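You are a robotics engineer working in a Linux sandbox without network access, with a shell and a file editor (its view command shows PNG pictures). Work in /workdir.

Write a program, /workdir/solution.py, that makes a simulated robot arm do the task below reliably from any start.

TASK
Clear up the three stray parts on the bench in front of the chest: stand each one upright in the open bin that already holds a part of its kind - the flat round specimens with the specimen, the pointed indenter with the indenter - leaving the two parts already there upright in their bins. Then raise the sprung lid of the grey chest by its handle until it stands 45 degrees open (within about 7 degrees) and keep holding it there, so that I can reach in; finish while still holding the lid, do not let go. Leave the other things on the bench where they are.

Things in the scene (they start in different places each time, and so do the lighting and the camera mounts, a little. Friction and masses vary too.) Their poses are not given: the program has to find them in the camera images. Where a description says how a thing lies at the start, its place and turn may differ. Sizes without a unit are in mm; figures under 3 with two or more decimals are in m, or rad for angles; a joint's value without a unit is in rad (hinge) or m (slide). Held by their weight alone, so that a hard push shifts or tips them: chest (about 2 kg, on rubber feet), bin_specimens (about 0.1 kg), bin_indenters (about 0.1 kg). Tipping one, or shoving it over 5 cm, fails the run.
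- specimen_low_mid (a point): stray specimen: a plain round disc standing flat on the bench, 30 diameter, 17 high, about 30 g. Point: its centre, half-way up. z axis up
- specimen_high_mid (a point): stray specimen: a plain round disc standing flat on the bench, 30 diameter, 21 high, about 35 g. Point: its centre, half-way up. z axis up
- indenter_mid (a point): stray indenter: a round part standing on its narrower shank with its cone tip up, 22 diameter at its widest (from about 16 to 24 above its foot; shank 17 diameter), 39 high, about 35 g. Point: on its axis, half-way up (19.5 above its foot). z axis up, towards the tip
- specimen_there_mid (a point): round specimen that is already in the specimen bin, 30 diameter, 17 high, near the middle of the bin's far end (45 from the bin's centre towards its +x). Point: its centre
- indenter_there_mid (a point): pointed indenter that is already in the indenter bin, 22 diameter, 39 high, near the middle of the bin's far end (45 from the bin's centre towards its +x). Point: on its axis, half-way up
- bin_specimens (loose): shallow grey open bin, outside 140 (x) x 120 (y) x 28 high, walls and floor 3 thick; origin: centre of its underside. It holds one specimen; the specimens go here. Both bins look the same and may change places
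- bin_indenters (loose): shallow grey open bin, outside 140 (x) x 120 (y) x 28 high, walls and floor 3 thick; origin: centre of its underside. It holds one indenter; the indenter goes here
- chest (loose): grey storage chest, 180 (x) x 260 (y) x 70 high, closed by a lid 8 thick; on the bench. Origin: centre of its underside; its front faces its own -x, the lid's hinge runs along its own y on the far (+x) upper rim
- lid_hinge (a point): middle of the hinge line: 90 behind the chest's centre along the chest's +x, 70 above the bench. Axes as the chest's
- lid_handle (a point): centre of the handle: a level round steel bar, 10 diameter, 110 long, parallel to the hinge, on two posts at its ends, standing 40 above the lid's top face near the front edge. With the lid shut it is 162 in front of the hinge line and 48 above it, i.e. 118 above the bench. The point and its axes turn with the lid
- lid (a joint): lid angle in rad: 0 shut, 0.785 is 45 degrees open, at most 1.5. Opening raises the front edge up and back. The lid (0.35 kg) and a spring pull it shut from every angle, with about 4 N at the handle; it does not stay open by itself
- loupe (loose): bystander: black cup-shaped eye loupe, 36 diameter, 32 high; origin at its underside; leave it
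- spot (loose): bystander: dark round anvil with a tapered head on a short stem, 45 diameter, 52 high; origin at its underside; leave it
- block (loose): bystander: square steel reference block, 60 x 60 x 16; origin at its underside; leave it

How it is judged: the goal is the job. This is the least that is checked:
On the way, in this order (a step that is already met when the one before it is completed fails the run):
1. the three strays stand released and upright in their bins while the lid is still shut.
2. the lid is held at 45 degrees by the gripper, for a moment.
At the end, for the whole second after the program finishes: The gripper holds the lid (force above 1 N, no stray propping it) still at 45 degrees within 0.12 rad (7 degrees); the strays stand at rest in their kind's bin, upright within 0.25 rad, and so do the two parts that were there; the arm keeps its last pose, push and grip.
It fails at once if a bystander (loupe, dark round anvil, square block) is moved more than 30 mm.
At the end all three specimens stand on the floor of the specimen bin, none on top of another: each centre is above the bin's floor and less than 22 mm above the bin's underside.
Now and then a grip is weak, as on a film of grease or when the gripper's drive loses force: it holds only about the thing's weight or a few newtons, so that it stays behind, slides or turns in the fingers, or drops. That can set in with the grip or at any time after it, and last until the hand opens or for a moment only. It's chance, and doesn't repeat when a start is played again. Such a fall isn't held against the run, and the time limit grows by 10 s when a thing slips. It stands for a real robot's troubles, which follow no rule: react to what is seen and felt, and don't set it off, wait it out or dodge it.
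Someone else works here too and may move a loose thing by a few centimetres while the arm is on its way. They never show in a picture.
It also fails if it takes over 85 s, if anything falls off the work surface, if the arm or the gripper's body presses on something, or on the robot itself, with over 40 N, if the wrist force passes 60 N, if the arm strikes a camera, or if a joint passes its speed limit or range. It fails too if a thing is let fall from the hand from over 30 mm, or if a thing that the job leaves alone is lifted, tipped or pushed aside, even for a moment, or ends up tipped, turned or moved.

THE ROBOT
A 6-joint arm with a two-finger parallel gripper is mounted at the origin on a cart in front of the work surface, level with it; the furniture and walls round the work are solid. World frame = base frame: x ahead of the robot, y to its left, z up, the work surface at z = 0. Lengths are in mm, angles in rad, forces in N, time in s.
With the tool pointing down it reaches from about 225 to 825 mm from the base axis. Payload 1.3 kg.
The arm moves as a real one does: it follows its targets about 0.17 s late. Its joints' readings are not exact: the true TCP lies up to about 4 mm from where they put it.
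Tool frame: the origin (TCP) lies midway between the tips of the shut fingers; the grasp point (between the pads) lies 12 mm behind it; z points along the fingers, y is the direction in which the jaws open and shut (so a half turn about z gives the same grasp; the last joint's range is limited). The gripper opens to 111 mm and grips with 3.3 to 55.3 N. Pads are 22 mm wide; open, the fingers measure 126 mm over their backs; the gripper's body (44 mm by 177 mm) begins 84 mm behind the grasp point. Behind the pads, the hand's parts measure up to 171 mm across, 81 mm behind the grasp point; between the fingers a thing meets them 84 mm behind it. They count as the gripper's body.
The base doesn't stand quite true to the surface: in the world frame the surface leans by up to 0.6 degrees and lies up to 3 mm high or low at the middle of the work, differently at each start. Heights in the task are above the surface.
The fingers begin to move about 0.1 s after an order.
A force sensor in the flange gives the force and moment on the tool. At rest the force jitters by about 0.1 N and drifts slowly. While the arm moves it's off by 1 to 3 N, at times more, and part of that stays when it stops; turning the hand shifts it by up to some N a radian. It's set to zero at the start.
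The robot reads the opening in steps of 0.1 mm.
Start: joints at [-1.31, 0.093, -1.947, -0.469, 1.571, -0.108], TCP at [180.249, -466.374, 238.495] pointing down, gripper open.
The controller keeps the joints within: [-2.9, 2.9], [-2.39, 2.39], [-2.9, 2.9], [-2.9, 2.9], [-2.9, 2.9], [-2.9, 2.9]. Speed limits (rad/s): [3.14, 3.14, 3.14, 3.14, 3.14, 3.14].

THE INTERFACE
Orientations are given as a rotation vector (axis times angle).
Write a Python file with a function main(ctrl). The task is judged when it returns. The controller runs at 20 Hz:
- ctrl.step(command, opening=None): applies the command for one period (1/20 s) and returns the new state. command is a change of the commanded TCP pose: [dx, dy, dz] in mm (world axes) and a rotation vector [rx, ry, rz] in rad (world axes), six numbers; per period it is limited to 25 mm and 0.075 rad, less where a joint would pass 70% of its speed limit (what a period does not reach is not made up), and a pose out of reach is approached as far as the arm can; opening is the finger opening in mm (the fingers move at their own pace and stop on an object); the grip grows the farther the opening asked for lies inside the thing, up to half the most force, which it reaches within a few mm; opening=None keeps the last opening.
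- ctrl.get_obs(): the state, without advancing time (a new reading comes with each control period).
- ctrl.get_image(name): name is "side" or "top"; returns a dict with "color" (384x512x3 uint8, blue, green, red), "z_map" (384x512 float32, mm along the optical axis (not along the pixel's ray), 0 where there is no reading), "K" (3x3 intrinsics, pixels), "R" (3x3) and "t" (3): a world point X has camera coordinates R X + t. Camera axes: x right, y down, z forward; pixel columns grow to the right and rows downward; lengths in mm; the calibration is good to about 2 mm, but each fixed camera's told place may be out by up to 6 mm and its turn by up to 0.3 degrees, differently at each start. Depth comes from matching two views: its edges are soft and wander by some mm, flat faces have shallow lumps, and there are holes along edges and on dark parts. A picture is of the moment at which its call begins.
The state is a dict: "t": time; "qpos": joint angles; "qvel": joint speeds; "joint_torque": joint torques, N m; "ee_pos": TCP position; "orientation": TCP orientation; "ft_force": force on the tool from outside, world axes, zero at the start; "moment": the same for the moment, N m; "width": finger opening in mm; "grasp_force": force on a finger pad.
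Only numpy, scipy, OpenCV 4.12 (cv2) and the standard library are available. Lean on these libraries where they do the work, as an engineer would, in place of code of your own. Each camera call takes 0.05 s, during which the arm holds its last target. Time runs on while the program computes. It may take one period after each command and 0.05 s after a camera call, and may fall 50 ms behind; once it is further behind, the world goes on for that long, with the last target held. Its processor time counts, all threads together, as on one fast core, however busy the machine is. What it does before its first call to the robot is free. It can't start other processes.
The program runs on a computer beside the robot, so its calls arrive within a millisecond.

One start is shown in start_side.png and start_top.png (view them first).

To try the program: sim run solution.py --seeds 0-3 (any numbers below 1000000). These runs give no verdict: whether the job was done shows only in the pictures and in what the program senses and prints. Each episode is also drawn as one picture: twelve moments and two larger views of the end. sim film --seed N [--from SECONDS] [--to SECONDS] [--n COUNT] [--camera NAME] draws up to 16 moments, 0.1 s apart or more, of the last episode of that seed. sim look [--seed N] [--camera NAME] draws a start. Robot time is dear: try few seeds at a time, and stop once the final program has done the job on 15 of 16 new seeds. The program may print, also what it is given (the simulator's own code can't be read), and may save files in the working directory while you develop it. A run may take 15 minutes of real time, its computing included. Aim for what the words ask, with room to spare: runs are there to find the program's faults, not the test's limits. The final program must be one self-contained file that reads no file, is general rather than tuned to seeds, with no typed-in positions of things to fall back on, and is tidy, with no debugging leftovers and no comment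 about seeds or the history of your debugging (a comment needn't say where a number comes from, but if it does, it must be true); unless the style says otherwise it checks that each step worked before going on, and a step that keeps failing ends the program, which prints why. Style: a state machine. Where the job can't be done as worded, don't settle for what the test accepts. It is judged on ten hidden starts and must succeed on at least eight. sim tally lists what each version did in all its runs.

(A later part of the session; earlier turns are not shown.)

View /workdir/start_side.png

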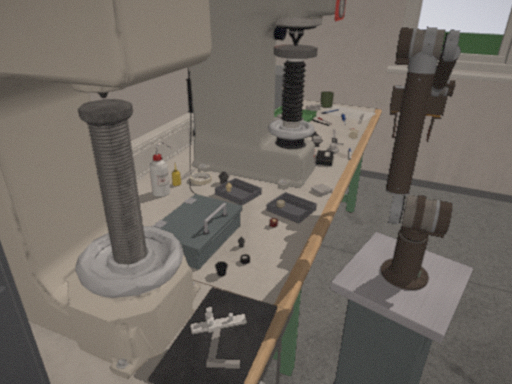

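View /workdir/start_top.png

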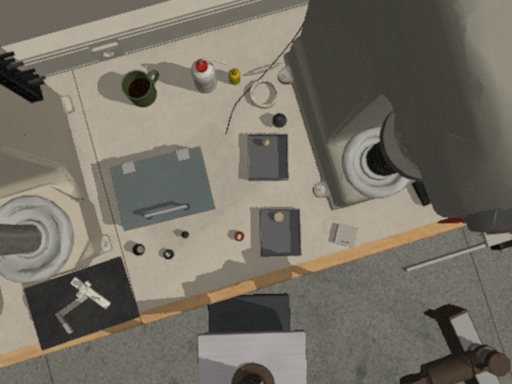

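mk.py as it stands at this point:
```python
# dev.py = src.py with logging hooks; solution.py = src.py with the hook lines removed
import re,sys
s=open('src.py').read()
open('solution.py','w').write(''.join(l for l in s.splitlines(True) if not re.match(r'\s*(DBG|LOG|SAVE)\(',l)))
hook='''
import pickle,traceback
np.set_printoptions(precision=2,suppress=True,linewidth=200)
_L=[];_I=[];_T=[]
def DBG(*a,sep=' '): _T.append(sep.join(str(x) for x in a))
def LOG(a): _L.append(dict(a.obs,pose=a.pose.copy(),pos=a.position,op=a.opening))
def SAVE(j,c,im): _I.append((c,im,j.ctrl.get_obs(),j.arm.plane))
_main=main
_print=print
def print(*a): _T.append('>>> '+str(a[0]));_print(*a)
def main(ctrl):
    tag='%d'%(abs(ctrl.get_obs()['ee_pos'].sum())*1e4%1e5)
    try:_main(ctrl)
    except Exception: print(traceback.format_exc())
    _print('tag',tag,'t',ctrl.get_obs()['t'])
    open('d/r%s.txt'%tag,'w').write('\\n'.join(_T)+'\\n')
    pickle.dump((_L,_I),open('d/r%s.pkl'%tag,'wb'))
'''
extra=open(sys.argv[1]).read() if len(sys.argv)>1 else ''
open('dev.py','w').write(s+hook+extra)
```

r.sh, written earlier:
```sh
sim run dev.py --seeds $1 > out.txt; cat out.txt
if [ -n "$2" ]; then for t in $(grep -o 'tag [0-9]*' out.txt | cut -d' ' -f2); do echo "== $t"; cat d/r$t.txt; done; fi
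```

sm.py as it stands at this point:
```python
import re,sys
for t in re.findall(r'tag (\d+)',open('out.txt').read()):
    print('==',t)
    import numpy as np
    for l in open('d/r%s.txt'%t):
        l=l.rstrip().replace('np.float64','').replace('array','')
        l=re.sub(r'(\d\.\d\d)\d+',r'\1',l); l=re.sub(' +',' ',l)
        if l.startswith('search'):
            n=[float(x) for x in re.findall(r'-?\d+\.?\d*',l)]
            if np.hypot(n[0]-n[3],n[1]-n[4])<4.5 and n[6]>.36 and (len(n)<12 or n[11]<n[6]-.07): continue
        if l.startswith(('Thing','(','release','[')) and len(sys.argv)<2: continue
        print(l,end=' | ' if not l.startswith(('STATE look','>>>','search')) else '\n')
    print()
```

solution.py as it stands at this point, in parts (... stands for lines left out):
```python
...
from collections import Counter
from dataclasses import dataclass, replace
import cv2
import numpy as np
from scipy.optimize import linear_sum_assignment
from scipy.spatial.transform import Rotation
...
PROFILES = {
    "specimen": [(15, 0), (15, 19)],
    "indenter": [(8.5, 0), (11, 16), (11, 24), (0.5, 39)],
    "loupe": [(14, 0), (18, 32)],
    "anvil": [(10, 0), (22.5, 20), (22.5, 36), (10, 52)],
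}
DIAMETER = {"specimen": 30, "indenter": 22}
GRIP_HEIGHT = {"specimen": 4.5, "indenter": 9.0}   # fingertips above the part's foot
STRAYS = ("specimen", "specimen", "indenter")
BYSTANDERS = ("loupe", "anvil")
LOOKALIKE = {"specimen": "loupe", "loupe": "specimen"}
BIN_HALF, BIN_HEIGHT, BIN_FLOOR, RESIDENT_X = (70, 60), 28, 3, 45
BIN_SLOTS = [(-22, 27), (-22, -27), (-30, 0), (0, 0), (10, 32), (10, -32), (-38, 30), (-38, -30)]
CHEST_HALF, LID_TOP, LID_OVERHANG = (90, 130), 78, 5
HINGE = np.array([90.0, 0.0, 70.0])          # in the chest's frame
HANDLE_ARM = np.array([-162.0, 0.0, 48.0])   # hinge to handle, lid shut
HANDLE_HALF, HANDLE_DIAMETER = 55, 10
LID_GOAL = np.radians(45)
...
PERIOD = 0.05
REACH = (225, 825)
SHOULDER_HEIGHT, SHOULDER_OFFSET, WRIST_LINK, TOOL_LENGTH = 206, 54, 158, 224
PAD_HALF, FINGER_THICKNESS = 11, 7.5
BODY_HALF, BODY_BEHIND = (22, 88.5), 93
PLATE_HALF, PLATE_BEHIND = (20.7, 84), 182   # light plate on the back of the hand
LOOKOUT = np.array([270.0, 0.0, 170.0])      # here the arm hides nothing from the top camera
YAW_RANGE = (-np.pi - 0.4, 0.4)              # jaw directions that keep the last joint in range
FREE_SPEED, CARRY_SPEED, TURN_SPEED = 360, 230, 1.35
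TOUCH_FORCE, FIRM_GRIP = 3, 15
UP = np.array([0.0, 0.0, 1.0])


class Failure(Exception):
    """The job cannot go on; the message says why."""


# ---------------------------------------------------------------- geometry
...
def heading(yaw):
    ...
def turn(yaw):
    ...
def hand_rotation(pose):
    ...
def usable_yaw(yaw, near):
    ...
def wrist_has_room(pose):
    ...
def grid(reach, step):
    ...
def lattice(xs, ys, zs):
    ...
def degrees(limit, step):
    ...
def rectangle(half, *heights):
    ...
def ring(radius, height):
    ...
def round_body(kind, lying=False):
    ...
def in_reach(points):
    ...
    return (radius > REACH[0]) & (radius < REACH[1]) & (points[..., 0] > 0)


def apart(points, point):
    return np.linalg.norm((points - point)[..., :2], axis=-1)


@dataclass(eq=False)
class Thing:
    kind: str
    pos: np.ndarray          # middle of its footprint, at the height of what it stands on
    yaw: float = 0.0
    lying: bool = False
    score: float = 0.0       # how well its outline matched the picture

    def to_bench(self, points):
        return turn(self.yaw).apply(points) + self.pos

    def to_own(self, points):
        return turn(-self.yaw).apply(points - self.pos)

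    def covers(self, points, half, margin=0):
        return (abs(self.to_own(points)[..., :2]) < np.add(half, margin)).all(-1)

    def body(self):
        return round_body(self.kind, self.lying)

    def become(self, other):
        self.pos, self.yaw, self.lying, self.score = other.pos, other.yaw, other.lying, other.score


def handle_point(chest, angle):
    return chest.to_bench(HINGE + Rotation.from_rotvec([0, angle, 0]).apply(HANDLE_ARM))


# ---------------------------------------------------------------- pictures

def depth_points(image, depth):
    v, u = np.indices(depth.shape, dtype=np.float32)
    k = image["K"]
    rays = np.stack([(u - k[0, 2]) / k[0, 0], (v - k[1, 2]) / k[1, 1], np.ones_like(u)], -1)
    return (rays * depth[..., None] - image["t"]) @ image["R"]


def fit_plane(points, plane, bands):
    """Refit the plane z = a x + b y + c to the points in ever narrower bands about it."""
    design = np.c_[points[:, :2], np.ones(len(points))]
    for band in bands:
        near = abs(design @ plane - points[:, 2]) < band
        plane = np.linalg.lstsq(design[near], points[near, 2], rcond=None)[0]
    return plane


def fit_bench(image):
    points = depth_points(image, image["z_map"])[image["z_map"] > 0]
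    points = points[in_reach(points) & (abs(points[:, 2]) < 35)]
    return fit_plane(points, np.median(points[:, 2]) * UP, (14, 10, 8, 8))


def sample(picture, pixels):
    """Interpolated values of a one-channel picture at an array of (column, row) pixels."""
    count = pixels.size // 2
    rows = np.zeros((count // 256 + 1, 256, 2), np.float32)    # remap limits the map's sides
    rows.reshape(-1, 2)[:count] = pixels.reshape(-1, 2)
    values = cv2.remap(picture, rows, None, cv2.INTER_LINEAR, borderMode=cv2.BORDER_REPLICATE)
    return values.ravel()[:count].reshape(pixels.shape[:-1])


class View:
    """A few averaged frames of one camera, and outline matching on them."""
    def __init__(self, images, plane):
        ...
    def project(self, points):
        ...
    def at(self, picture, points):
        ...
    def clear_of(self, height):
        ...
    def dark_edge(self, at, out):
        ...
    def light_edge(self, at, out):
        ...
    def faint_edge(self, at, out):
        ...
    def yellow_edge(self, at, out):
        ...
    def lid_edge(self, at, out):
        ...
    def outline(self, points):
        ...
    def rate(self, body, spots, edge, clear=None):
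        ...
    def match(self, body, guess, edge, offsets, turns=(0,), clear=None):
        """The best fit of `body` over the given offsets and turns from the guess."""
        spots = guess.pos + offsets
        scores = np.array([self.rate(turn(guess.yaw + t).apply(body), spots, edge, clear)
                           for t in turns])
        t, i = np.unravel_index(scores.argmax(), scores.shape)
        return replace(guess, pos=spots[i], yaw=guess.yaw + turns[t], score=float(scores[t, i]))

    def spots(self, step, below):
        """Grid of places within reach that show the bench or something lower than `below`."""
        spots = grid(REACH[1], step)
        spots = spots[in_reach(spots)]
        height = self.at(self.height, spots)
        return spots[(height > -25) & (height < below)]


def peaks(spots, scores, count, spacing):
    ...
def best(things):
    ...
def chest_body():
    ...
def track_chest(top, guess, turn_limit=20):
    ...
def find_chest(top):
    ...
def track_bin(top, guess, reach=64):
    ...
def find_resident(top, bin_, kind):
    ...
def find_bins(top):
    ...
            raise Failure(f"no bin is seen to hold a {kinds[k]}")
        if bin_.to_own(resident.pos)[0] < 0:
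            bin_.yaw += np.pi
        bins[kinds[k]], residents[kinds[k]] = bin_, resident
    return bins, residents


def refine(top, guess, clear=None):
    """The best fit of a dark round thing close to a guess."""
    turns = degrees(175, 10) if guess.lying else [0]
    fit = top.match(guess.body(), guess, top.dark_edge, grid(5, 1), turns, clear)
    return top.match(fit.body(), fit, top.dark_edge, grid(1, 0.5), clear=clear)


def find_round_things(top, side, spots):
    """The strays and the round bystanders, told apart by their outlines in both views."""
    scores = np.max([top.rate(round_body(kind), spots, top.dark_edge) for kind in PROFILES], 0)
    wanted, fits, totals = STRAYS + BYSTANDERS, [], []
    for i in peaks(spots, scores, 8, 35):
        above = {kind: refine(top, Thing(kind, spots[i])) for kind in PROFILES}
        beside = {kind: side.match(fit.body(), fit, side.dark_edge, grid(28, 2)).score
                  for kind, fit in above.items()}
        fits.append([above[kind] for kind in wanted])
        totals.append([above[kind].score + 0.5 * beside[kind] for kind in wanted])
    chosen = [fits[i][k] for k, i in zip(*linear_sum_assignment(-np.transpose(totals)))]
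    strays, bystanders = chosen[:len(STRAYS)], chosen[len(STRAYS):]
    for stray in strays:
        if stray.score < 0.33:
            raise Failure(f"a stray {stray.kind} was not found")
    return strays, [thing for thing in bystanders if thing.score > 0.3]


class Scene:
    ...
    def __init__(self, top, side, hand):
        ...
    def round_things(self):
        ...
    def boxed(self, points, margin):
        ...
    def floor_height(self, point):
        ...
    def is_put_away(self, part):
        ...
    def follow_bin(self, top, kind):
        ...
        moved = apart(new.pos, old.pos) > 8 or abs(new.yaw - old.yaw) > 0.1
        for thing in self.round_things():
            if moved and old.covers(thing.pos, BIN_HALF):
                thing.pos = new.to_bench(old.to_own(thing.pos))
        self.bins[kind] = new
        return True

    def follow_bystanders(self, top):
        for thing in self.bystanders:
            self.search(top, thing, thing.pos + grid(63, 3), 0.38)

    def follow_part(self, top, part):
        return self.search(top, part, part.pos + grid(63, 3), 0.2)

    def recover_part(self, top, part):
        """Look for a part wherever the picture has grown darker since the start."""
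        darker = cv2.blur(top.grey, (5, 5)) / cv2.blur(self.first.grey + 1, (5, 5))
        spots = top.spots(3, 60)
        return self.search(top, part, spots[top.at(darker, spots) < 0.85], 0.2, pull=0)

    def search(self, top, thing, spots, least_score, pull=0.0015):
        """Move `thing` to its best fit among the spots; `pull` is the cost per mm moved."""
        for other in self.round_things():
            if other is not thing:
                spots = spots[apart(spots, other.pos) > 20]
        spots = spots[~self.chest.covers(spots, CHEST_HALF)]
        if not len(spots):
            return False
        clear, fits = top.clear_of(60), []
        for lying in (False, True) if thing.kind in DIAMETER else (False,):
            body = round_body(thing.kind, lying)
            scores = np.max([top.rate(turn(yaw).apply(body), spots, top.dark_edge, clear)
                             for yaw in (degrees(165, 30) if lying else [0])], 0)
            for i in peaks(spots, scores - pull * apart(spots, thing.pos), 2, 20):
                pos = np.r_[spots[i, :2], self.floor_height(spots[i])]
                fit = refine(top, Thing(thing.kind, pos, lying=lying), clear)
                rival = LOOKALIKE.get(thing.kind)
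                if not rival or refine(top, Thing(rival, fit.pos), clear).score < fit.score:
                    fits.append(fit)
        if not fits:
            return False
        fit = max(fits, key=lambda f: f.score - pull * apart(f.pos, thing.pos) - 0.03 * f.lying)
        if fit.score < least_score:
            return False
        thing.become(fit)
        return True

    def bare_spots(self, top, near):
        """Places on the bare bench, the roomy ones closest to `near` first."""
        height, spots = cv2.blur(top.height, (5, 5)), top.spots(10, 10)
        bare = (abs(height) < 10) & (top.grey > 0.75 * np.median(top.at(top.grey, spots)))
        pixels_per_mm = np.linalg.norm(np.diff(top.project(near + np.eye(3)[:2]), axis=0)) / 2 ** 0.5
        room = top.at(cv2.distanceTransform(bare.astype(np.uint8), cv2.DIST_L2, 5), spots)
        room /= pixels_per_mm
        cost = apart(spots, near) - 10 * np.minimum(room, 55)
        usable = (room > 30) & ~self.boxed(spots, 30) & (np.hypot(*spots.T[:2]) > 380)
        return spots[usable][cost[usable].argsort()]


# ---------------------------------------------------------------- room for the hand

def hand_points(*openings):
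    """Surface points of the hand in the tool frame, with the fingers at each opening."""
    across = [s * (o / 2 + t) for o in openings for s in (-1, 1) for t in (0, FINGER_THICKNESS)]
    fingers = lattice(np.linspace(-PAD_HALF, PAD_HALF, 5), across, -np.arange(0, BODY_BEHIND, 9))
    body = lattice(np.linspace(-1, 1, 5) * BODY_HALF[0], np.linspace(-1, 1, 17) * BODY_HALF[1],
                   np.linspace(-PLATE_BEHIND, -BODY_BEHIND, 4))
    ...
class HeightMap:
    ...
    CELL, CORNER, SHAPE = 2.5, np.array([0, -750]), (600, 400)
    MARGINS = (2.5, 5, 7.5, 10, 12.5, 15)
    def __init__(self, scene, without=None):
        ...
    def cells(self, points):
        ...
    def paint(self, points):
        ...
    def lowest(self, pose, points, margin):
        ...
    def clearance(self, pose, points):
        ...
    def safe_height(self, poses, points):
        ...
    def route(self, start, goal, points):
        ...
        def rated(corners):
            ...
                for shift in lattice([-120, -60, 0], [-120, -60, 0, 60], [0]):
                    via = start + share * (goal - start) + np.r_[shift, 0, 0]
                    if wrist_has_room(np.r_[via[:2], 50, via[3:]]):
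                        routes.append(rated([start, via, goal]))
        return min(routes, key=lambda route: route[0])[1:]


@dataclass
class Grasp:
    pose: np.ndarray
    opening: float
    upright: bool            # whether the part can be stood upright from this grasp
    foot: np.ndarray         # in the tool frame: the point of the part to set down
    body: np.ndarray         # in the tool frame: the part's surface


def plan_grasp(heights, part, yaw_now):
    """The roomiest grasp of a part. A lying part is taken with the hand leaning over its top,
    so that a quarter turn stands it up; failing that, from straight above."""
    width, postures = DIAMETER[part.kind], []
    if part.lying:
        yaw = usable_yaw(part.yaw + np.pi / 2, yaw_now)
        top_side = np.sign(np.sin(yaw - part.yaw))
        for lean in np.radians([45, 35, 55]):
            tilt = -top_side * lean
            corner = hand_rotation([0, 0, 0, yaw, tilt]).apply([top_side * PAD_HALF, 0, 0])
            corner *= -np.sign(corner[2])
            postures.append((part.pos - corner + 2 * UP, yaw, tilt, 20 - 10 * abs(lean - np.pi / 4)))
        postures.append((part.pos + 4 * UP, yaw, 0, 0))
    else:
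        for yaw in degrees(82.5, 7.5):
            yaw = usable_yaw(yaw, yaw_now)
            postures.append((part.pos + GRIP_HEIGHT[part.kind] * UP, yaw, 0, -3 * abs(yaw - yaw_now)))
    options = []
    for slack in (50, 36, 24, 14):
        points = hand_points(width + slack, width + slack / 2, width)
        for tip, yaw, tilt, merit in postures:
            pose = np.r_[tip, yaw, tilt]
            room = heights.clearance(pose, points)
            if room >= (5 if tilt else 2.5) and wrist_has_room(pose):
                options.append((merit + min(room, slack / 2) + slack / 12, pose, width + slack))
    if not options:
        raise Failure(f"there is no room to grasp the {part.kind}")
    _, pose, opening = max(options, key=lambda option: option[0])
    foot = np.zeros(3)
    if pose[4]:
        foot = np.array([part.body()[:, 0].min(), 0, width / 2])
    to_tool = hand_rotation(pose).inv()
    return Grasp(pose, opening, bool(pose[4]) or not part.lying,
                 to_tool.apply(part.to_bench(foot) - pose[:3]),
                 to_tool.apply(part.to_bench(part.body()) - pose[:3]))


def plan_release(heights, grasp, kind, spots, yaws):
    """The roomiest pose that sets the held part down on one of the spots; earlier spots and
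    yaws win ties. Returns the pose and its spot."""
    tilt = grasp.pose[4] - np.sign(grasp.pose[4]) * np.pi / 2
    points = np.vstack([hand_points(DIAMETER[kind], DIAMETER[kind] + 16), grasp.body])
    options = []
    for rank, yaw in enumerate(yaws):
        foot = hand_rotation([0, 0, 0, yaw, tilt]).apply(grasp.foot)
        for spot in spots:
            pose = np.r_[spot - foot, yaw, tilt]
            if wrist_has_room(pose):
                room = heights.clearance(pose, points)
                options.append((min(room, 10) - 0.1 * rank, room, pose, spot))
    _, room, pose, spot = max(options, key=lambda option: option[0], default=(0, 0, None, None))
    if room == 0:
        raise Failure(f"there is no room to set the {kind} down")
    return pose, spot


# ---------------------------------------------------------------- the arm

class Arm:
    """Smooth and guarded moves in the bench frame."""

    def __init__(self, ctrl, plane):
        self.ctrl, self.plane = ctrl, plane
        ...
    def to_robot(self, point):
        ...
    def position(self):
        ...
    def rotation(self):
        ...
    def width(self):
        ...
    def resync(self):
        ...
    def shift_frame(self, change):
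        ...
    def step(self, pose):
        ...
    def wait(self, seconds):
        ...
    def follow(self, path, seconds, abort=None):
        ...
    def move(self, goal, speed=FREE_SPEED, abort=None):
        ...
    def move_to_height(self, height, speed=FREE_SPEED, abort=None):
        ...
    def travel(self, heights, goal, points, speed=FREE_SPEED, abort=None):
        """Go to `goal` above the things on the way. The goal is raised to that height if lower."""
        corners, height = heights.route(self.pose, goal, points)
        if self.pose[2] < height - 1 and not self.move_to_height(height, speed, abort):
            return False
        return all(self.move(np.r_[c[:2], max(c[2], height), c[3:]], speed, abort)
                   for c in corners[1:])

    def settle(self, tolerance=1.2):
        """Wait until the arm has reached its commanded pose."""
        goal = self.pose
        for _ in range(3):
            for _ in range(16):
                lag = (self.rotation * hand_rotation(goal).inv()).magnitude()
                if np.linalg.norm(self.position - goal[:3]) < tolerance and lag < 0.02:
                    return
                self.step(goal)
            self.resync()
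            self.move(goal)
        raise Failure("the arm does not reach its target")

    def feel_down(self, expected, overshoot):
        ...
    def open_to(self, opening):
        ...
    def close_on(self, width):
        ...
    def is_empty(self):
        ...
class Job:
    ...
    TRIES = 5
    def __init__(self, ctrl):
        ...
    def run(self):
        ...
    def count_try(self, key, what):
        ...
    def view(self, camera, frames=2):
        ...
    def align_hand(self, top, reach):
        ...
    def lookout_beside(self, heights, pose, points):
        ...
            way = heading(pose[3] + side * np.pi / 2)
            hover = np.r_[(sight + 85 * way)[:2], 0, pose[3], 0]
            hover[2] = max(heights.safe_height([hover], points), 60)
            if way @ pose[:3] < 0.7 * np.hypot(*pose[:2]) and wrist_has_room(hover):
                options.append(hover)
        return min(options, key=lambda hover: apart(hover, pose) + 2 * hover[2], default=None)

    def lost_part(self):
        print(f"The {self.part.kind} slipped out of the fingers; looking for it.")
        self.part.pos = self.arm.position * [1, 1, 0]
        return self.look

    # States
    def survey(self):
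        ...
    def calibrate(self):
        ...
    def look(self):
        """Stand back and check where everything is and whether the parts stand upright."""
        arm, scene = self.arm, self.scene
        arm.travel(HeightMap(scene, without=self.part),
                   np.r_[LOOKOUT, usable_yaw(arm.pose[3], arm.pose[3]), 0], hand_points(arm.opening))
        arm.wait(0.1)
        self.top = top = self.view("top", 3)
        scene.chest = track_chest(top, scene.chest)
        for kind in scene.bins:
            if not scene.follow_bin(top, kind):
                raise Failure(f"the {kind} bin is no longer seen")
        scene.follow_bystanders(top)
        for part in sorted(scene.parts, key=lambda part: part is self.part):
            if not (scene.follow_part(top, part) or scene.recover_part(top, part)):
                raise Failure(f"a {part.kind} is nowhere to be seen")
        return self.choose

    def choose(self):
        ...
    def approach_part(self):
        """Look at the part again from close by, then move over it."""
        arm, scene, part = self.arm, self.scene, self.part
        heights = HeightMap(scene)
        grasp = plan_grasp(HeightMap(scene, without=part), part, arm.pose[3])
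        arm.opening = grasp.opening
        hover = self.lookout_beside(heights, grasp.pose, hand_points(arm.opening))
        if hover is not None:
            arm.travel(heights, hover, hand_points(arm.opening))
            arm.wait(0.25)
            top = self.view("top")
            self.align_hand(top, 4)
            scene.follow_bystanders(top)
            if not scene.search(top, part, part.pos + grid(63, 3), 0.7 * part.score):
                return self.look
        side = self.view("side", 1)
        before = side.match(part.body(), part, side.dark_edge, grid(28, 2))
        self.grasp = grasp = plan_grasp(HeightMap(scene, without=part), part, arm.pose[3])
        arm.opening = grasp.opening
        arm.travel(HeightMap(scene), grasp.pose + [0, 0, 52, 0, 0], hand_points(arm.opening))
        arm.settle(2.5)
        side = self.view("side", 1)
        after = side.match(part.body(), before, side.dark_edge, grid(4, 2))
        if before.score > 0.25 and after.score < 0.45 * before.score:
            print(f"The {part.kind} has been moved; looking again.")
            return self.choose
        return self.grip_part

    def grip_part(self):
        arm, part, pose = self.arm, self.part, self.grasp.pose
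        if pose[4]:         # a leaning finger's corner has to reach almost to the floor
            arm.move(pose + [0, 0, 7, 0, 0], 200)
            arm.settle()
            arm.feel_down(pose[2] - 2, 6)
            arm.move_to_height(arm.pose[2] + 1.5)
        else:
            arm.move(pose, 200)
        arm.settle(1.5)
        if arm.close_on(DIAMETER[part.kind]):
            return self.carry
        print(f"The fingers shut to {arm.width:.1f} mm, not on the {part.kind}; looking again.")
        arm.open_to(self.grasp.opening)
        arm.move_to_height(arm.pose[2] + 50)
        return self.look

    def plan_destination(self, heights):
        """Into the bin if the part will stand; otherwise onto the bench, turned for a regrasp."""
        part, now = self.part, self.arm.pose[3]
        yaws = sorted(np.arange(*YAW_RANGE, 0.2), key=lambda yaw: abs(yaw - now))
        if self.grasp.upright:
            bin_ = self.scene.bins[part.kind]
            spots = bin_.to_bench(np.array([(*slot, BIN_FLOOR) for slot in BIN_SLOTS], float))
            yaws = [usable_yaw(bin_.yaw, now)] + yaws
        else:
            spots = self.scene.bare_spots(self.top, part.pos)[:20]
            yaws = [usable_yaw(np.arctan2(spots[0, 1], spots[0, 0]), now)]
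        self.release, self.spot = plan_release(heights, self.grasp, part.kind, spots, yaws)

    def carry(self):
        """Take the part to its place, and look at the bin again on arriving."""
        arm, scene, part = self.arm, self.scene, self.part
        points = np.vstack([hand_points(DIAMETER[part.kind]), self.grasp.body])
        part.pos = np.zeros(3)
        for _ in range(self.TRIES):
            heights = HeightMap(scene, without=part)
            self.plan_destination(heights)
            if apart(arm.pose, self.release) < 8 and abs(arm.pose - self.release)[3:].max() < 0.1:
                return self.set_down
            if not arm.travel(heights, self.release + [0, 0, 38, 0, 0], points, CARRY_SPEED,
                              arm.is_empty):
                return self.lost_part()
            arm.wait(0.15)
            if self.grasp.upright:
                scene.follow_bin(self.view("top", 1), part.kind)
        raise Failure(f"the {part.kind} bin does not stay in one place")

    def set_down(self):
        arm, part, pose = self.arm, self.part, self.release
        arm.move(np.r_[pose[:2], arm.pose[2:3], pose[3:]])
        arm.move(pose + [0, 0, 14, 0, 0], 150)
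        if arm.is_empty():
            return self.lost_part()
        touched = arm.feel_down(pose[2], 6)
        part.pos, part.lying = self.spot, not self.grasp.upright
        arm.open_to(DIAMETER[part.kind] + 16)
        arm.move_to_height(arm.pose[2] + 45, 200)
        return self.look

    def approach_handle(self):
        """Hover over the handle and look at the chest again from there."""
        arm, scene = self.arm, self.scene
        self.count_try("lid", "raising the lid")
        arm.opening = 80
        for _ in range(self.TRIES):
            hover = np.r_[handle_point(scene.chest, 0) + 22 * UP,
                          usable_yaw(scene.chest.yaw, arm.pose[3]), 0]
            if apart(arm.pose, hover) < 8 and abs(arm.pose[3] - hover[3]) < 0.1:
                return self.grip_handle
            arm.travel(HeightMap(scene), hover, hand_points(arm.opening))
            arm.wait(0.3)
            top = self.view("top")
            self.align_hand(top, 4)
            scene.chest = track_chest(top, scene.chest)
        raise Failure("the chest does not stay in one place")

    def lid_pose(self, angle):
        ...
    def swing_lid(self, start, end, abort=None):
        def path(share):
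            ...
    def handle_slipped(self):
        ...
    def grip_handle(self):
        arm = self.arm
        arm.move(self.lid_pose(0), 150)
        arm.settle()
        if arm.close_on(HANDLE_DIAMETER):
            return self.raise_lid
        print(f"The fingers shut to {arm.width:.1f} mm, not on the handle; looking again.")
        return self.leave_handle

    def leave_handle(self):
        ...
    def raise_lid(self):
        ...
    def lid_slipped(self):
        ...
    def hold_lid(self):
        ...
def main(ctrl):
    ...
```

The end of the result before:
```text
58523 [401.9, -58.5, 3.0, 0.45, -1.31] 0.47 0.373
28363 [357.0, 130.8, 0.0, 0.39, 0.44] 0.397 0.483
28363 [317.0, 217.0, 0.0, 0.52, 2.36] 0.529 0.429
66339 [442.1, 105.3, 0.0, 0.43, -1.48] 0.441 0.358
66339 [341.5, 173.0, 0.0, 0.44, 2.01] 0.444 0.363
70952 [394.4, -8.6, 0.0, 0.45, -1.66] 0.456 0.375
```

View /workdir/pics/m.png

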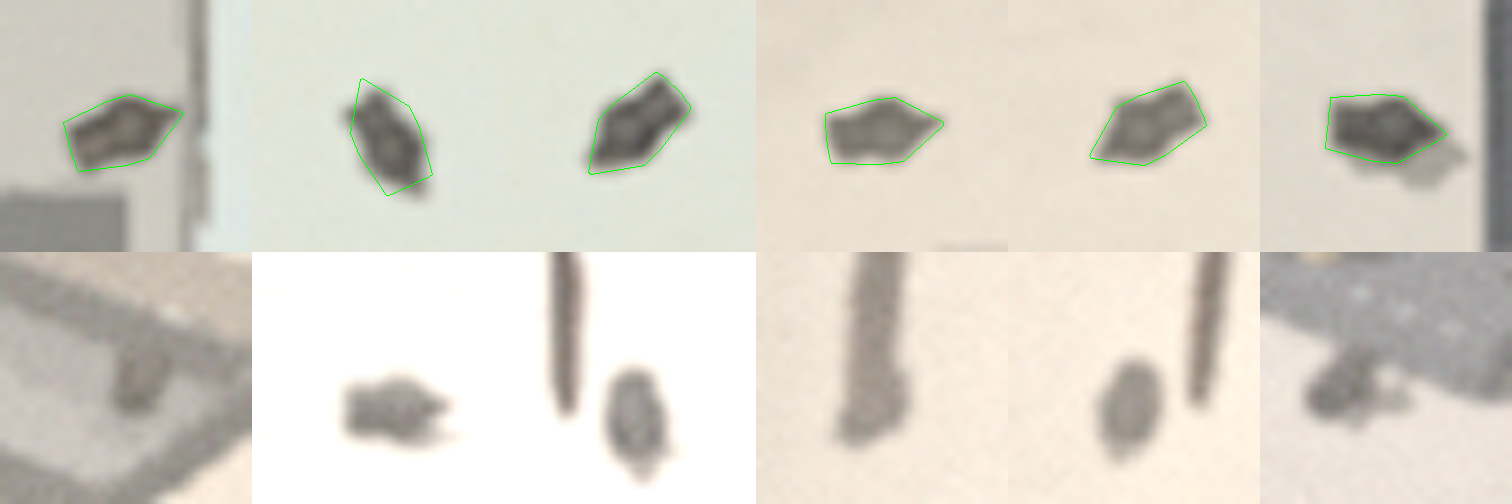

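```bash
cd /workdir; cat > t6.py <<'E'
from dev import *
import builtins,sys,re,pickle,glob
R=[]
for f in glob.glob('d/r*.txt'):
    L,I=pickle.load(open(f[:-3]+'pkl','rb'));t=0;seen=set()
    for l in open(f):
        if l.startswith('STATE'): st=l.split()[1];t=float(l.split()[2])
        if l.startswith('search') and st=='look' and l.split()[1] in DIAMETER:
            kind=l.split()[1];n=[float(x) for x in re.findall(r'-?\d+\.?\d*',l.replace('float64',''))]
            key=(round(n[3]/6),round(n[4]/6))
            if key in seen: continue
            seen.add(key)
            k=[i for i,x in enumerate(I) if x[2]['t']>t and x[0]=='top'][0]
            top=View(I[k][1],I[k][3]);p=np.array(n[3:6])
            u=refine(top,Thing(kind,p));y=refine(top,refine(top,Thing(kind,p,lying=True)))
            def S(th):
                at,out=top.outline(th.to_bench(th.body()));e=top.dark_edge(at,out)
                e2=(sample(top.grey,at+1.5*out)-sample(top.grey,at-out))/sample(top.light,at)
                return np.array([e.mean(),e.mean()-e.std(),np.sort(e)[:8].mean(),e2.mean(),e2.mean()-.5*e2.std()])
            R.append((kind,n[7] not in (0,9),n[5],S(u),S(y),f))
for r in sorted(R,key=lambda r:(r[0],r[1],r[4][0]/r[3][0])):
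    if r[1] or r[4][0]/r[3][0]>.68: builtins.print(r[:3],r[3][0].round(2),(r[4]-r[3])/r[3][0],r[5])
E
python3 t6.py
```

```text
('indenter', False, 0.0) 0.55 [-0.19 -0.29 -0.3  -0.19 -0.26] d/r69881.txt
('indenter', False, 3.0) 0.44 [-0.17 -0.33 -0.34 -0.25 -0.36] d/r69881.txt
('indenter', True, 3.0) 0.41 [0.14 0.38 0.46 0.11 0.21] d/r58523.txt
('indenter', True, 0.0) 0.41 [0.16 0.41 0.47 0.14 0.27] d/r28363.txt
('indenter', True, 0.0) 0.37 [0.2  0.48 0.54 0.15 0.29] d/r66339.txt
('indenter', True, 0.0) 0.37 [0.2  0.47 0.53 0.17 0.32] d/r66339.txt
('indenter', True, 0.0) 0.43 [0.22 0.53 0.62 0.2  0.36] d/r28363.txt
('indenter', True, 0.0) 0.37 [0.24 0.45 0.51 0.19 0.3 ] d/r70952.txt
('specimen', False, 3.0) 0.51 [-0.32 -0.5  -0.54 -0.27 -0.34] d/r11662.txt
('specimen', False, 0.0) 0.58 [-0.3  -0.51 -0.55 -0.23 -0.33] d/r58523.txt
('specimen', False, 0.0) 0.57 [-0.3  -0.5  -0.52 -0.23 -0.29] d/r30570.txt
('specimen', False, 3.0) 0.5 [-0.3  -0.5  -0.51 -0.25 -0.34] d/r67329.txt
('specimen', False, 3.0) 0.51 [-0.29 -0.48 -0.48 -0.27 -0.35] d/r67329.txt
('specimen', False, 0.0) 0.59 [-0.27 -0.44 -0.46 -0.2  -0.26] d/r11662.txt
('specimen', False, 3.0) 0.34 [-0.27 -0.54 -0.62 -0.35 -0.54] d/r69881.txt
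('specimen', False, 0.0) 0.59 [-0.26 -0.44 -0.47 -0.21 -0.28] d/r50038.txt
('specimen', False, 0.0) 0.57 [-0.26 -0.47 -0.5  -0.21 -0.28] d/r67329.txt
('specimen', False, 0.0) 0.51 [-0.26 -0.46 -0.51 -0.19 -0.26] d/r28266.txt
('specimen', False, 0.0) 0.6 [-0.25 -0.4  -0.44 -0.21 -0.25] d/r74182.txt
('specimen', False, 0.0) 0.58 [-0.23 -0.35 -0.38 -0.18 -0.21] d/r30570.txt
('specimen', False, 0.0) 0.5 [-0.23 -0.37 -0.41 -0.19 -0.25] d/r28266.txt
('specimen', False, 0.0) 0.5 [-0.23 -0.43 -0.47 -0.16 -0.23] d/r66339.txt
('specimen', False, 0.0) 0.54 [-0.12 -0.18 -0.17 -0.1  -0.12] d/r69881.txt
```

```bash
cd /workdir; python3 - <<'E'
s=open('src.py').read()
def rep(a,b):
    global s
    assert s.count(a)==1,a
    s=s.replace(a,b)
def between(a,b,new):
    global s
    i=s.index(a);j=s.index(b,i);s=s[:i]+new+s[j:]
rep('''    def spots(self, step, below):''','''    def fidelity(self, thing, edge):
        """Edge strength round a thing, less its spread: low if part of the outline is missing."""
        strength = edge(*self.outline(thing.to_bench(thing.body())))
        return strength.mean() - strength.std()

    def spots(self, step, below):''')
between('def refine(','def find_round_things','''def refine(top, guess, edge, clear=None):
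    """The best fit of a round thing close to a guess."""
    body = guess.body()
    coarse, fine = (degrees(172.5, 15), degrees(10, 5)) if guess.lying else ([0], [0])
    fit = top.match(body, guess, edge, grid(9, 1.5), coarse, clear)
    return top.match(body, fit, edge, grid(1.5, 0.5), fine, clear)


def fit_posture(top, kind, pos, edge, clear=None):
    """The fit of a thing near `pos`; for a part, standing or lying, whichever suits better."""
    postures = (False, True) if kind in DIAMETER else (False,)
    fits = [refine(top, Thing(kind, pos, lying=lying), edge, clear) for lying in postures]
    DBG('posture', kind, pos, [round(float(top.fidelity(fit, edge)), 2) for fit in fits])
    return max(fits, key=lambda fit: top.fidelity(fit, edge))


''')
rep("refine(top, Thing(kind, spots[i])) for","refine(top, Thing(kind, spots[i]), top.dark_edge) for")
between('    def follow_bystanders','    def bare_spots','''    def follow_bystanders(self, top):
        for thing in self.bystanders:
            self.search(top, thing, 0.35)

    def check_residents(self, top):
        """Refit the parts that were in the bins at the start; they must still stand."""
        for kind, resident in self.residents.items():
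            fit = refine(top, resident, top.yellow_edge)
            DBG('resident', kind, resident.score, fit.score)
            if fit.score > 0.7 * resident.score:
                resident.pos = fit.pos
            elif fit_posture(top, kind, fit.pos, top.yellow_edge).lying:
                raise Failure(f"the {kind} that was in its bin has been knocked over")

    def search(self, top, thing, least_score, everywhere=False):
        """Move a dark thing to its best fit near where it was; with `everywhere`, also look
        where the picture has grown darker since the start. Whether it was found."""
        spots = thing.pos + grid(63, 3)
        if everywhere:
            darker = cv2.blur(top.grey, (5, 5)) / cv2.blur(self.first.grey + 1, (5, 5))
            bench = top.spots(3, 60)
            spots = np.vstack([spots, bench[top.at(darker, bench) < 0.85]])
        others = [other.pos for other in self.round_things() if other is not thing]

        def vacant(points):
            taken = np.any([apart(points, other) < 17 for other in others], 0)
            return ~(taken | self.chest.covers(points, CHEST_HALF))

        def merit(score, points):       # staying put is likelier than having moved
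            return score - 0.0012 * np.minimum(apart(points, thing.pos), 60)

        spots, clear, fits = spots[vacant(spots)], top.clear_of(60), []
        if not len(spots):
            return False
        bodies = [round_body(thing.kind)]
        if thing.kind in DIAMETER:
            bodies += [turn(yaw).apply(round_body(thing.kind, True)) for yaw in degrees(165, 30)]
        scores = np.max([top.rate(body, spots, top.dark_edge, clear) for body in bodies], 0)
        for i in peaks(spots, merit(scores, spots), 3, 22):
            if scores[i] < 0.6 * max(scores.max(), least_score):
                continue
            pos = np.r_[spots[i, :2], self.floor_height(spots[i])]
            fit = fit_posture(top, thing.kind, pos, top.dark_edge, clear)
            rival = LOOKALIKE.get(thing.kind)
            if rival and refine(top, Thing(rival, fit.pos), top.dark_edge, clear).score > fit.score:
                continue
            if fit.score > least_score and vacant(fit.pos):
                fits.append(fit)
        fits.sort(key=lambda fit: -merit(fit.score, fit.pos))
        DBG('search', thing.kind, thing.pos, [(f.pos.round(1), round(f.score, 2), round(f.yaw, 2) if f.lying else 9) for f in fits[:2]])
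        if fits:
            thing.become(fits[0])
        return bool(fits)

''')
rep("scene.search(top, part, part.pos + grid(63, 3), 0.7 * part.score)","scene.search(top, part, 0.7 * part.score)")
rep('''            if not (scene.follow_part(top, part) or scene.recover_part(top, part)):
                raise Failure(f"a {part.kind} is nowhere to be seen")
''','''            in_place = part is not self.part and scene.search(top, part, 0.7 * part.score)
            if not (in_place or scene.search(top, part, 0.2, everywhere=True)):
                raise Failure(f"one {part.kind} is nowhere to be seen")
        scene.check_residents(top)
''')
between('@dataclass\nclass Grasp','def plan_release','''@dataclass
class Grasp:
    pose: np.ndarray
    width: float             # of the part between the jaws
    opening: float
    room: float              # sideways clearance of the hand
    stands_up: bool          # whether the part can be set down upright from this grasp
    foot: np.ndarray = None  # in the tool frame: the point of the part to set down
    body: np.ndarray = None  # in the tool frame: the part's surface


def grasp_choices(part, yaw_now):
    """(merit, pose, width) of the ways to take a part. A lying one is best taken with the hand
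    leaning over its top, so that a quarter turn stands it up; otherwise from straight above."""
    width = DIAMETER[part.kind]
    if not part.lying:
        yaws = [usable_yaw(yaw, yaw_now) for yaw in degrees(86.25, 7.5)]
        tip = part.pos + GRIP_HEIGHT[part.kind] * UP
        return [(-3 * abs(yaw - yaw_now), np.r_[tip, yaw, 0], width) for yaw in yaws]
    across, along = usable_yaw(part.yaw + np.pi / 2, yaw_now), usable_yaw(part.yaw, yaw_now)
    choices = [(0, np.r_[part.pos + 4 * UP, across, 0], width),
               (-8, np.r_[part.pos + 4 * UP, along, 0], np.ptp(part.body()[:, 0]))]
    side = np.sign(np.sin(across - part.yaw))
    for merit, lean in ((22, 45), (20, 35), (20, 55)):
        angles = [across, side * np.radians(lean)]
        low_corner = hand_rotation([0, 0, 0, *angles]).apply([-side * PAD_HALF, 0, 0])
        choices.append((merit, np.r_[part.pos + 2 * UP - low_corner, angles], width))
    return choices


def plan_grasp(heights, part, yaw_now):
    """The best grasp of a part that has room, off its centre if need be. None if there is none."""
    choices, options = grasp_choices(part, yaw_now), []
    for shift in sorted(grid(4, 4), key=np.linalg.norm):
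        for merit, pose, width in choices:
            pose = pose + np.r_[shift, 0, 0]
            if not wrist_has_room(pose):
                continue
            for slack in (50, 36, 24, 16, 10):
                room = heights.clearance(pose, hand_points(width + slack, width + slack / 2, width))
                play = slack / 2 - abs(shift @ heading(pose[3]))
                if room >= (5 if pose[4] else 2.5) and play >= 4:
                    grasp = Grasp(pose, width, width + slack, room, bool(pose[4]) or not part.lying)
                    options.append((merit + min(room, play) + slack / 12, grasp))
        if any(grasp.room >= 5 for _, grasp in options):
            break
    if not options:
        return None
    grasp = max(options, key=lambda option: option[0])[1]
    foot = [part.body()[:, 0].min(), 0, DIAMETER[part.kind] / 2] if grasp.pose[4] else [0, 0, 0]
    to_tool = hand_rotation(grasp.pose).inv()
    grasp.foot = to_tool.apply(part.to_bench(foot) - grasp.pose[:3])
    grasp.body = to_tool.apply(part.to_bench(part.body()) - grasp.pose[:3])
    return grasp


''')
between('def plan_release','# ---------------------------------------------------------------- the arm','''def plan_release(heights, grasp, spots, yaws):
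    """(pose, spot) that sets the held part down on one of the spots with the most room;
    earlier spots and yaws win ties. None if there is no room."""
    tilt = grasp.pose[4] - np.sign(grasp.pose[4]) * np.pi / 2
    points = np.vstack([hand_points(grasp.width, grasp.width + RELEASE_SLACK), grasp.body])
    most, choice = 0, None
    for yaw in yaws:
        foot = hand_rotation([0, 0, 0, yaw, tilt]).apply(grasp.foot)
        for spot in spots:
            pose = np.r_[spot - foot, yaw, tilt]
            room = heights.clearance(pose, points) if wrist_has_room(pose) else 0
            if room >= 10:
                return pose, spot
            if room > most:
                most, choice = room, (pose, spot)
    return choice


def plan_regrasp(heights, grasp, part, spots):
    """(pose, spot) that lays a part down across the arm, where a leaning hand can take it."""
    for spot in spots[:40:2]:
        across = np.arctan2(spot[1], spot[0]) + np.pi / 2
        yaw = usable_yaw(across + grasp.pose[3] - part.yaw, grasp.pose[3])
        laid = replace(part, pos=spot, yaw=part.yaw + yaw - grasp.pose[3])
        again = plan_grasp(heights, laid, yaw)
        choice = plan_release(heights, grasp, [spot], [yaw])
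        if choice and again and again.stands_up and again.room >= 10:
            return choice
    return None


''')
rep("TOUCH_FORCE, FIRM_GRIP = 3, 15\n","TOUCH_FORCE, FIRM_GRIP = 3, 15\nRELEASE_SLACK = 16                           # how far the fingers open beyond a part set down\n")
rep("tolerance=1.2","tolerance=2.2")
rep("lag < 0.02","lag < 0.025")
rep("        arm.settle(1.5)\n","        arm.settle()\n")
rep("arm.settle(2.5)","arm.settle()")
rep("grasp = plan_grasp(HeightMap(scene, without=part), part, arm.pose[3])\n        arm.opening = grasp.opening\n        hover","grasp = self.choose_grasp()\n        hover")
rep('''        self.grasp = grasp = plan_grasp(HeightMap(scene, without=part), part, arm.pose[3])
        arm.opening = grasp.opening
''','''        grasp = self.choose_grasp()
''')
rep('''    def lost_part(self):''','''    def choose_grasp(self):
        part = self.part
        self.grasp = plan_grasp(HeightMap(self.scene, without=part), part, self.arm.pose[3])
        if self.grasp is None:
            raise Failure(f"there is no room to grasp the {part.kind}")
        self.arm.opening = self.grasp.opening
        return self.grasp

    def choose_release(self, heights):
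        """Into the bin if the part will stand; otherwise onto the bench, turned for a regrasp."""
        part, grasp, now = self.part, self.grasp, self.arm.pose[3]
        if grasp.stands_up:
            bin_ = self.scene.bins[part.kind]
            spots = bin_.to_bench(np.array([(*slot, BIN_FLOOR) for slot in BIN_SLOTS], float))
            yaws = sorted(np.arange(*YAW_RANGE, 0.2), key=lambda yaw: abs(yaw - now))
            choice = plan_release(heights, grasp, spots, [usable_yaw(bin_.yaw, now)] + yaws)
        else:
            choice = plan_regrasp(heights, grasp, part, self.scene.bare_spots(self.top, part.pos))
        if choice is None:
            raise Failure(f"there is no room to set the {part.kind} down")
        self.release, self.spot = choice

    def lost_part(self):''')
between('    def grip_part','    def approach_handle','''    def grip_part(self):
        arm, part, grasp = self.arm, self.part, self.grasp
        depth = grasp.pose[2]
        if grasp.room < 7.5:        # a tight place: feel the way past the bins' height
            arm.move_to_height(depth + BIN_HEIGHT + 2, 200)
            arm.settle()
            if arm.feel_down(depth, -8) is not None:
                print(f"A finger met something beside the {part.kind}; looking again.")
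                return self.withdraw
        if grasp.pose[4]:           # a leaning finger's corner has to reach almost to the floor
            arm.move_to_height(min(depth + 8, arm.pose[2]), 200)
            arm.wait(0.2)
            arm.feel_down(depth - 2, 5)
            arm.move_to_height(arm.pose[2] + 1.5)
        else:
            arm.move(grasp.pose, 200)
            arm.settle()
        if arm.close_on(grasp.width):
            DBG('grip', arm.width, arm.obs['grasp_force'], arm.position - grasp.pose[:3])
            return self.carry
        print(f"No firm grip on the {part.kind} at {arm.width:.1f} mm; looking again.")
        return self.withdraw

    def withdraw(self):
        self.arm.open_to(self.grasp.opening)
        self.arm.move_to_height(self.arm.pose[2] + 50, 200)
        return self.look

    def carry(self):
        """Take the part to its place, and look at the bin again on arriving."""
        arm, scene, part, grasp = self.arm, self.scene, self.part, self.grasp
        points = np.vstack([hand_points(grasp.width), grasp.body])
        for _ in range(self.TRIES):
            heights = HeightMap(scene, without=part)
            self.choose_release(heights)
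            DBG('release', self.release)
            if apart(arm.pose, self.release) < 8 and arm.pose[2] > self.release[2] + 30:
                return self.set_down
            if not arm.travel(heights, self.release + [0, 0, 38, 0, 0], points, CARRY_SPEED,
                              arm.is_empty):
                return self.lost_part()
            if not grasp.stands_up:
                return self.set_down
            arm.wait(0.15)
            scene.follow_bin(self.view("top", 1), part.kind)
            DBG(scene.bins[part.kind])
        raise Failure(f"the {part.kind} bin does not stay in one place")

    def set_down(self):
        """Lower the part until it is felt to stand, and let go."""
        arm, pose = self.arm, self.release
        arm.move(np.r_[pose[:2], arm.pose[2], pose[3:]])
        if not arm.move(pose + [0, 0, 14, 0, 0], 150, arm.is_empty):
            return self.lost_part()
        touched = arm.feel_down(pose[2], 6)
        DBG('set', touched, pose[2], arm.width)
        self.part.pos, self.part.lying = self.spot, not self.grasp.stands_up
        arm.open_to(self.grasp.width + RELEASE_SLACK)
        arm.move_to_height(arm.pose[2] + 45, 200)
        return self.look

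''')
rep("        touched = arm.feel_down(pose[2], 6)\n        DBG('set', touched,","        arm.feel_down(pose[2], 6)\n        DBG('set', arm.position[2],")
rep('''print(f"The fingers shut to {arm.width:.1f} mm, not on the handle; looking again.")''','''print(f"No firm grip on the handle at {arm.width:.1f} mm; looking again.")''')
open('src.py','w').write(s)
E
cat > sm.py <<'E'
import re,sys,numpy as np
for t in re.findall(r'tag (\d+)',open('out.txt').read()):
    print('==',t);rmin=9
    for l in open('d/r%s.txt'%t):
        l=l.rstrip().replace('np.float64','').replace('array','')
        l=re.sub(r'(\d\.\d\d)\d+',r'\1',l); l=re.sub(' +',' ',l)
        n=[float(x) for x in re.findall(r'-?\d+\.?\d*',l)]
        if l.startswith('search'):
            if len(n)==3 and l.split()[1] in('loupe','anvil'): continue
            if len(n)>3 and np.hypot(n[0]-n[3],n[1]-n[4])<6 and n[6]>.33 and n[7]==9 and (len(n)<12 or n[11]<n[6]-.07): continue
        if l.startswith('posture') and (len(n)<5 or abs(n[3]-n[4])>.09): continue
        if l.startswith('resident'): rmin=min(rmin,n[1]/n[0]);continue
        if l.startswith(('Thing','(','release','[','STATE choose','STATE grip','STATE set','STATE survey','STATE calib')) and len(sys.argv)<2: continue
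        if l.startswith('plate') and np.hypot(*n[:2])<2.5: continue
        if l.startswith('side') and n[1]>.7*n[0]: continue
        print(l.replace('STATE ',''),end=' | ' if not l.startswith(('>>>','search')) else '\n')
    print('resident ratio %.2f'%rmin)
E
python3 mk.py inj_i.py; sh r.sh 8-11; python3 sm.py
```

```text
seed 8: ran (21.31 s, 1.61 s of it while the program computed)
  peaks (forces smoothed over 0.04 s; joint_speed as a share of its limit): {'wrist_N': 11.21, 'joint_speed': 0.46}; upsets: ['specimen_low was moved 16 mm at 4.1 s']
  printed:
    The indenter slipped out of the fingers; looking for it.
    Stopped: there is no room to set the indenter down.
    tag 58523 t 20.0083
seed 9: ran (59.87 s, 2.62 s of it while the program computed)
  peaks (forces smoothed over 0.04 s; joint_speed as a share of its limit): {'wrist_N': 10.6, 'joint_speed': 0.53}; upsets: ['specimen_low was moved 22 mm at 3.9 s']
  printed:
    The indenter slipped out of the fingers; looking for it.
    Done: the parts are in their bins and the lid is held at 46 degrees.
    tag 28363 t 58.5083
seed 10: ran (59.13 s, 2.58 s of it while the program computed)
  peaks (forces smoothed over 0.04 s; joint_speed as a share of its limit): {'wrist_N': 9.62, 'joint_speed': 0.46}
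  printed:
    The grip feels weak; taking hold again.
    The indenter slipped out of the fingers; looking for it.
    Done: the parts are in their bins and the lid is held at 44 degrees.
    tag 66339 t 57.775
seed 11: stopped at 67.02 s: the program stopped with an error, or used up its computing time (67.02 s, 4.47 s of it while the program computed)
  peaks (forces smoothed over 0.04 s; joint_speed as a share of its limit): {'wrist_N': 10.17, 'joint_speed': 0.54}
  printed:
    Traceback (most recent call last):
      File "/workdir/dev.py", line 1142, in main
        pickle.dump((_L,_I),open('d/r%s.pkl'%tag,'wb'))
        ~~~~~~~~~~~^^^^^^^^^^^^^^^^^^^^^^^^^^^^^^^^^^^^
    OSError: [Errno 27] File too large
    The indenter slipped out of the fingers; looking for it.
    The grip feels weak; taking hold again.
    Done: the parts are in their bins and the lid is held at 43 degrees.
    tag 70952 t 67.0167
seed 8 drawn, picture: /workdir/pics/film_32_8.png
seed 9 drawn, picture: /workdir/pics/film_32_9.png
seed 10 drawn, picture: /workdir/pics/film_32_10.png
seed 11 drawn, picture: /workdir/pics/film_32_11.png
4 run
== 58523
touch -3.09 [450. 210. 0. -2. 0.] | approach_part 6.98 | grip 20.6 27.65 [ 0.99 -0.27 0.12] | carry 11.51 | INJECT [409.93 24.47 49.53] | INJECT [409.65 17.73 49.58] | INJECT [409.45 11.31 49.67] | INJECT [409.42 6.78 49.84] | >>> The indenter slipped out of the fingers; looking for it.
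look 13.56 | search specimen [364. 244. 0.] [(([373. , 256.5, 0. ]), 0.58, 9)]
search indenter [407.18 1.49 0. ] [(([408.5, 12.5, 3. ]), 0.48, (1.27))]
approach_part 14.78 | plate [ 1.75 -3. 0. ] 0.25 | search indenter [408.5 12.5 3. ] [(([408. , 12.5, 3. ]), 0.48, (1.27))]
grip 19.90 26.94 [-0.33 -0.93 -1.87] | carry 19.91 | >>> Stopped: there is no room to set the indenter down.
resident ratio 1.00
== 28363
plate [-6.25 -3.5 0. ] 0.40 | touch 1.04 [430. 150. 0. -2. 0.] | approach_part 6.43 | grip 29.40 27.64 [ 0.8 0.21 -0.07] | carry 10.72 | set 7.71 7.50 29.40 | look 14.92 | search specimen [440. 45.5 0. ] [(([421., 35., 0.]), 0.57, 9)]
approach_part 16.95 | grip 29.2 27.64 [ 0.78 0.56 -0.08] | carry 21.42 | set 7.94 7.50 29.2 | look 25.47 | approach_part 27.49 | resync [ 1.79 -0.6 -0.05] 0.00 | resync [-1.43 1.69 0.07] 0.00 | grip 20.40 27.65 [ 0.41 -0.51 -0.07] | carry 33.47 | INJECT [401.97 160.43 49.6 ] | INJECT [405.64 149.88 49.63] | INJECT [409.4 139.25 49.72] | INJECT [413. 128.48 49.8 ] | >>> The indenter slipped out of the fingers; looking for it.
look 35.62 | search indenter [433.58 64.01 0. ] [(([398.5, 102. , 0. ]), 0.53, (-2.05))]
approach_part 36.94 | search indenter [398.5 102. 0. ] [(([398.5, 102. , 0. ]), 0.49, (-2.05))]
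grip 20.3 27.65 [ 0.62 -1.48 -1.77] | carry 44.44 | set 14.38 13.48 20.3 | look 49.24 | approach_handle 50.81 | raise_lid 54.76 | hold_lid 57.56 | lid 45.56 372 27.64 9.2 | >>> Done: the parts are in their bins and the lid is held at 46 degrees.
resident ratio 1.00
== 66339
plate [ 0. -2.5 0. ] 0.32 | touch -1.83 [460. 120. 0. -2. 0.] | approach_part 6.59 | grip 29.30 27.64 [ 0.82 -1.07 -0.02] | carry 11.88 | set 6.94 7.50 29.30 | look 16.27 | approach_part 17.56 | >>> The grip feels weak; taking hold again.
grip 20.40 27.65 [ 0.92 -0.55 -0.03] | carry 23.07 | INJECT [427.33 163.12 47.59] | INJECT [429.59 157.69 47.95] | INJECT [431.85 152.7 48.29] | INJECT [434.08 149.83 48.99] | >>> The indenter slipped out of the fingers; looking for it.
look 24.46 | search indenter [460.68 140.5 0. ] [(([449.5, 99.5, 0. ]), 0.45, (-1.35))]
approach_part 26.08 | search indenter [449.5 99.5 0. ] [(([449.5, 99.5, 0. ]), 0.46, (-1.35))]
grip 20.6 28.72 [ 0.23 0.28 -2.84] | carry 31.68 | set 14.88 14.72 20.6 | look 36.33 | approach_part 38.27 | grip 29.30 27.64 [ 0.96 -0.64 -0.04] | carry 43.14 | set 8.95 7.5 29.30 | look 48.59 | approach_handle 50.02 | raise_lid 54.02 | hold_lid 56.83 | lid 43.93 373 27.64 9.3 | >>> Done: the parts are in their bins and the lid is held at 44 degrees.
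resident ratio 0.99
== 70952
plate [7.75 0.5 0. ] 0.32 | touch -5.01 [390. 150. 0. -2. 0.] | approach_part 6.83 | grip 29.2 27.64 [ 0.48 0.5 -0.29] | carry 11.26 | set 8.30 7.5 29.2 | look 15.16 | approach_part 17.04 | grip 20.3 27.65 [ 0.53 0.54 -0.28] | carry 21.62 | INJECT [410.43 20.29 48.86] | INJECT [409.46 8.6 48.97] | INJECT [408.47 -2.87 49.07] | INJECT [407.59 -13.69 49.25] | >>> The indenter slipped out of the fingers; looking for it.
look 23.48 | posture indenter [411.52 -24.93 0. ] [0.24, 0.17] | search indenter [399.52 -69.93 0. ] [(([412.5, -24.9, 0. ]), 0.39, 9), (([576.5, 36.5, 3. ]), 0.25, 9)]
approach_part 24.71 | plate [-1. -3.25 0. ] 0.31 | posture indenter [412.52 -24.93 0. ] [0.18, 0.16] | posture indenter [370.52 -48.93 3. ] [0.1, 0.11] | posture indenter [472.52 -48.93 3. ] [0.03, 0.07] | grip 20.6 27.31 [ 0.51 0.96 -0.28] | carry 31.66 | set 10.97 12.0 20.6 | look 34.91 | posture indenter [401.53 -47.39 3. ] [0.05, 0.07] | posture indenter [374.53 -47.39 3. ] [0.1, 0.12] | search indenter [398.53 -71.39 3. ] [(([401.5, -85.4, 3. ]), 0.33, (-1.53)), (([408. , -48.9, 3. ]), 0.25, (3.01))]
approach_part 36.15 | posture indenter [419.53 -49.39 3. ] [0.03, 0.08] | posture indenter [371.53 -49.39 3. ] [0.09, 0.12] | search indenter [401.53 -85.39 3. ] [(([401.5, -85.4, 3. ]), 0.33, (-1.53)), (([418. , -48.4, 3. ]), 0.26, (2.92))]
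grip 20.40 27.64 [-1.07 0.95 -2.59] | carry 41.31 | set 16.45 14.72 20.40 | look 45.76 | posture indenter [576. 36. 3.] [0.12, 0.06] | approach_part 47.08 | plate [0.75 5. 0. ] 0.29 | >>> The grip feels weak; taking hold again.
grip 29.40 27.64 [ 0.53 0.8 -0.26] | carry 52.54 | set 8.11 7.50 29.40 | look 57.48 | posture specimen [572.44 -14.39 3. ] [0.17, 0.1] | posture specimen [579. 36. 3.] [0.06, 0.13] | approach_handle 59.37 | raise_lid 63.27 | hold_lid 66.07 | lid 43.28 437 27.62 9.3 | >>> Done: the parts are in their bins and the lid is held at 43 degrees.
resident ratio 1.00
```

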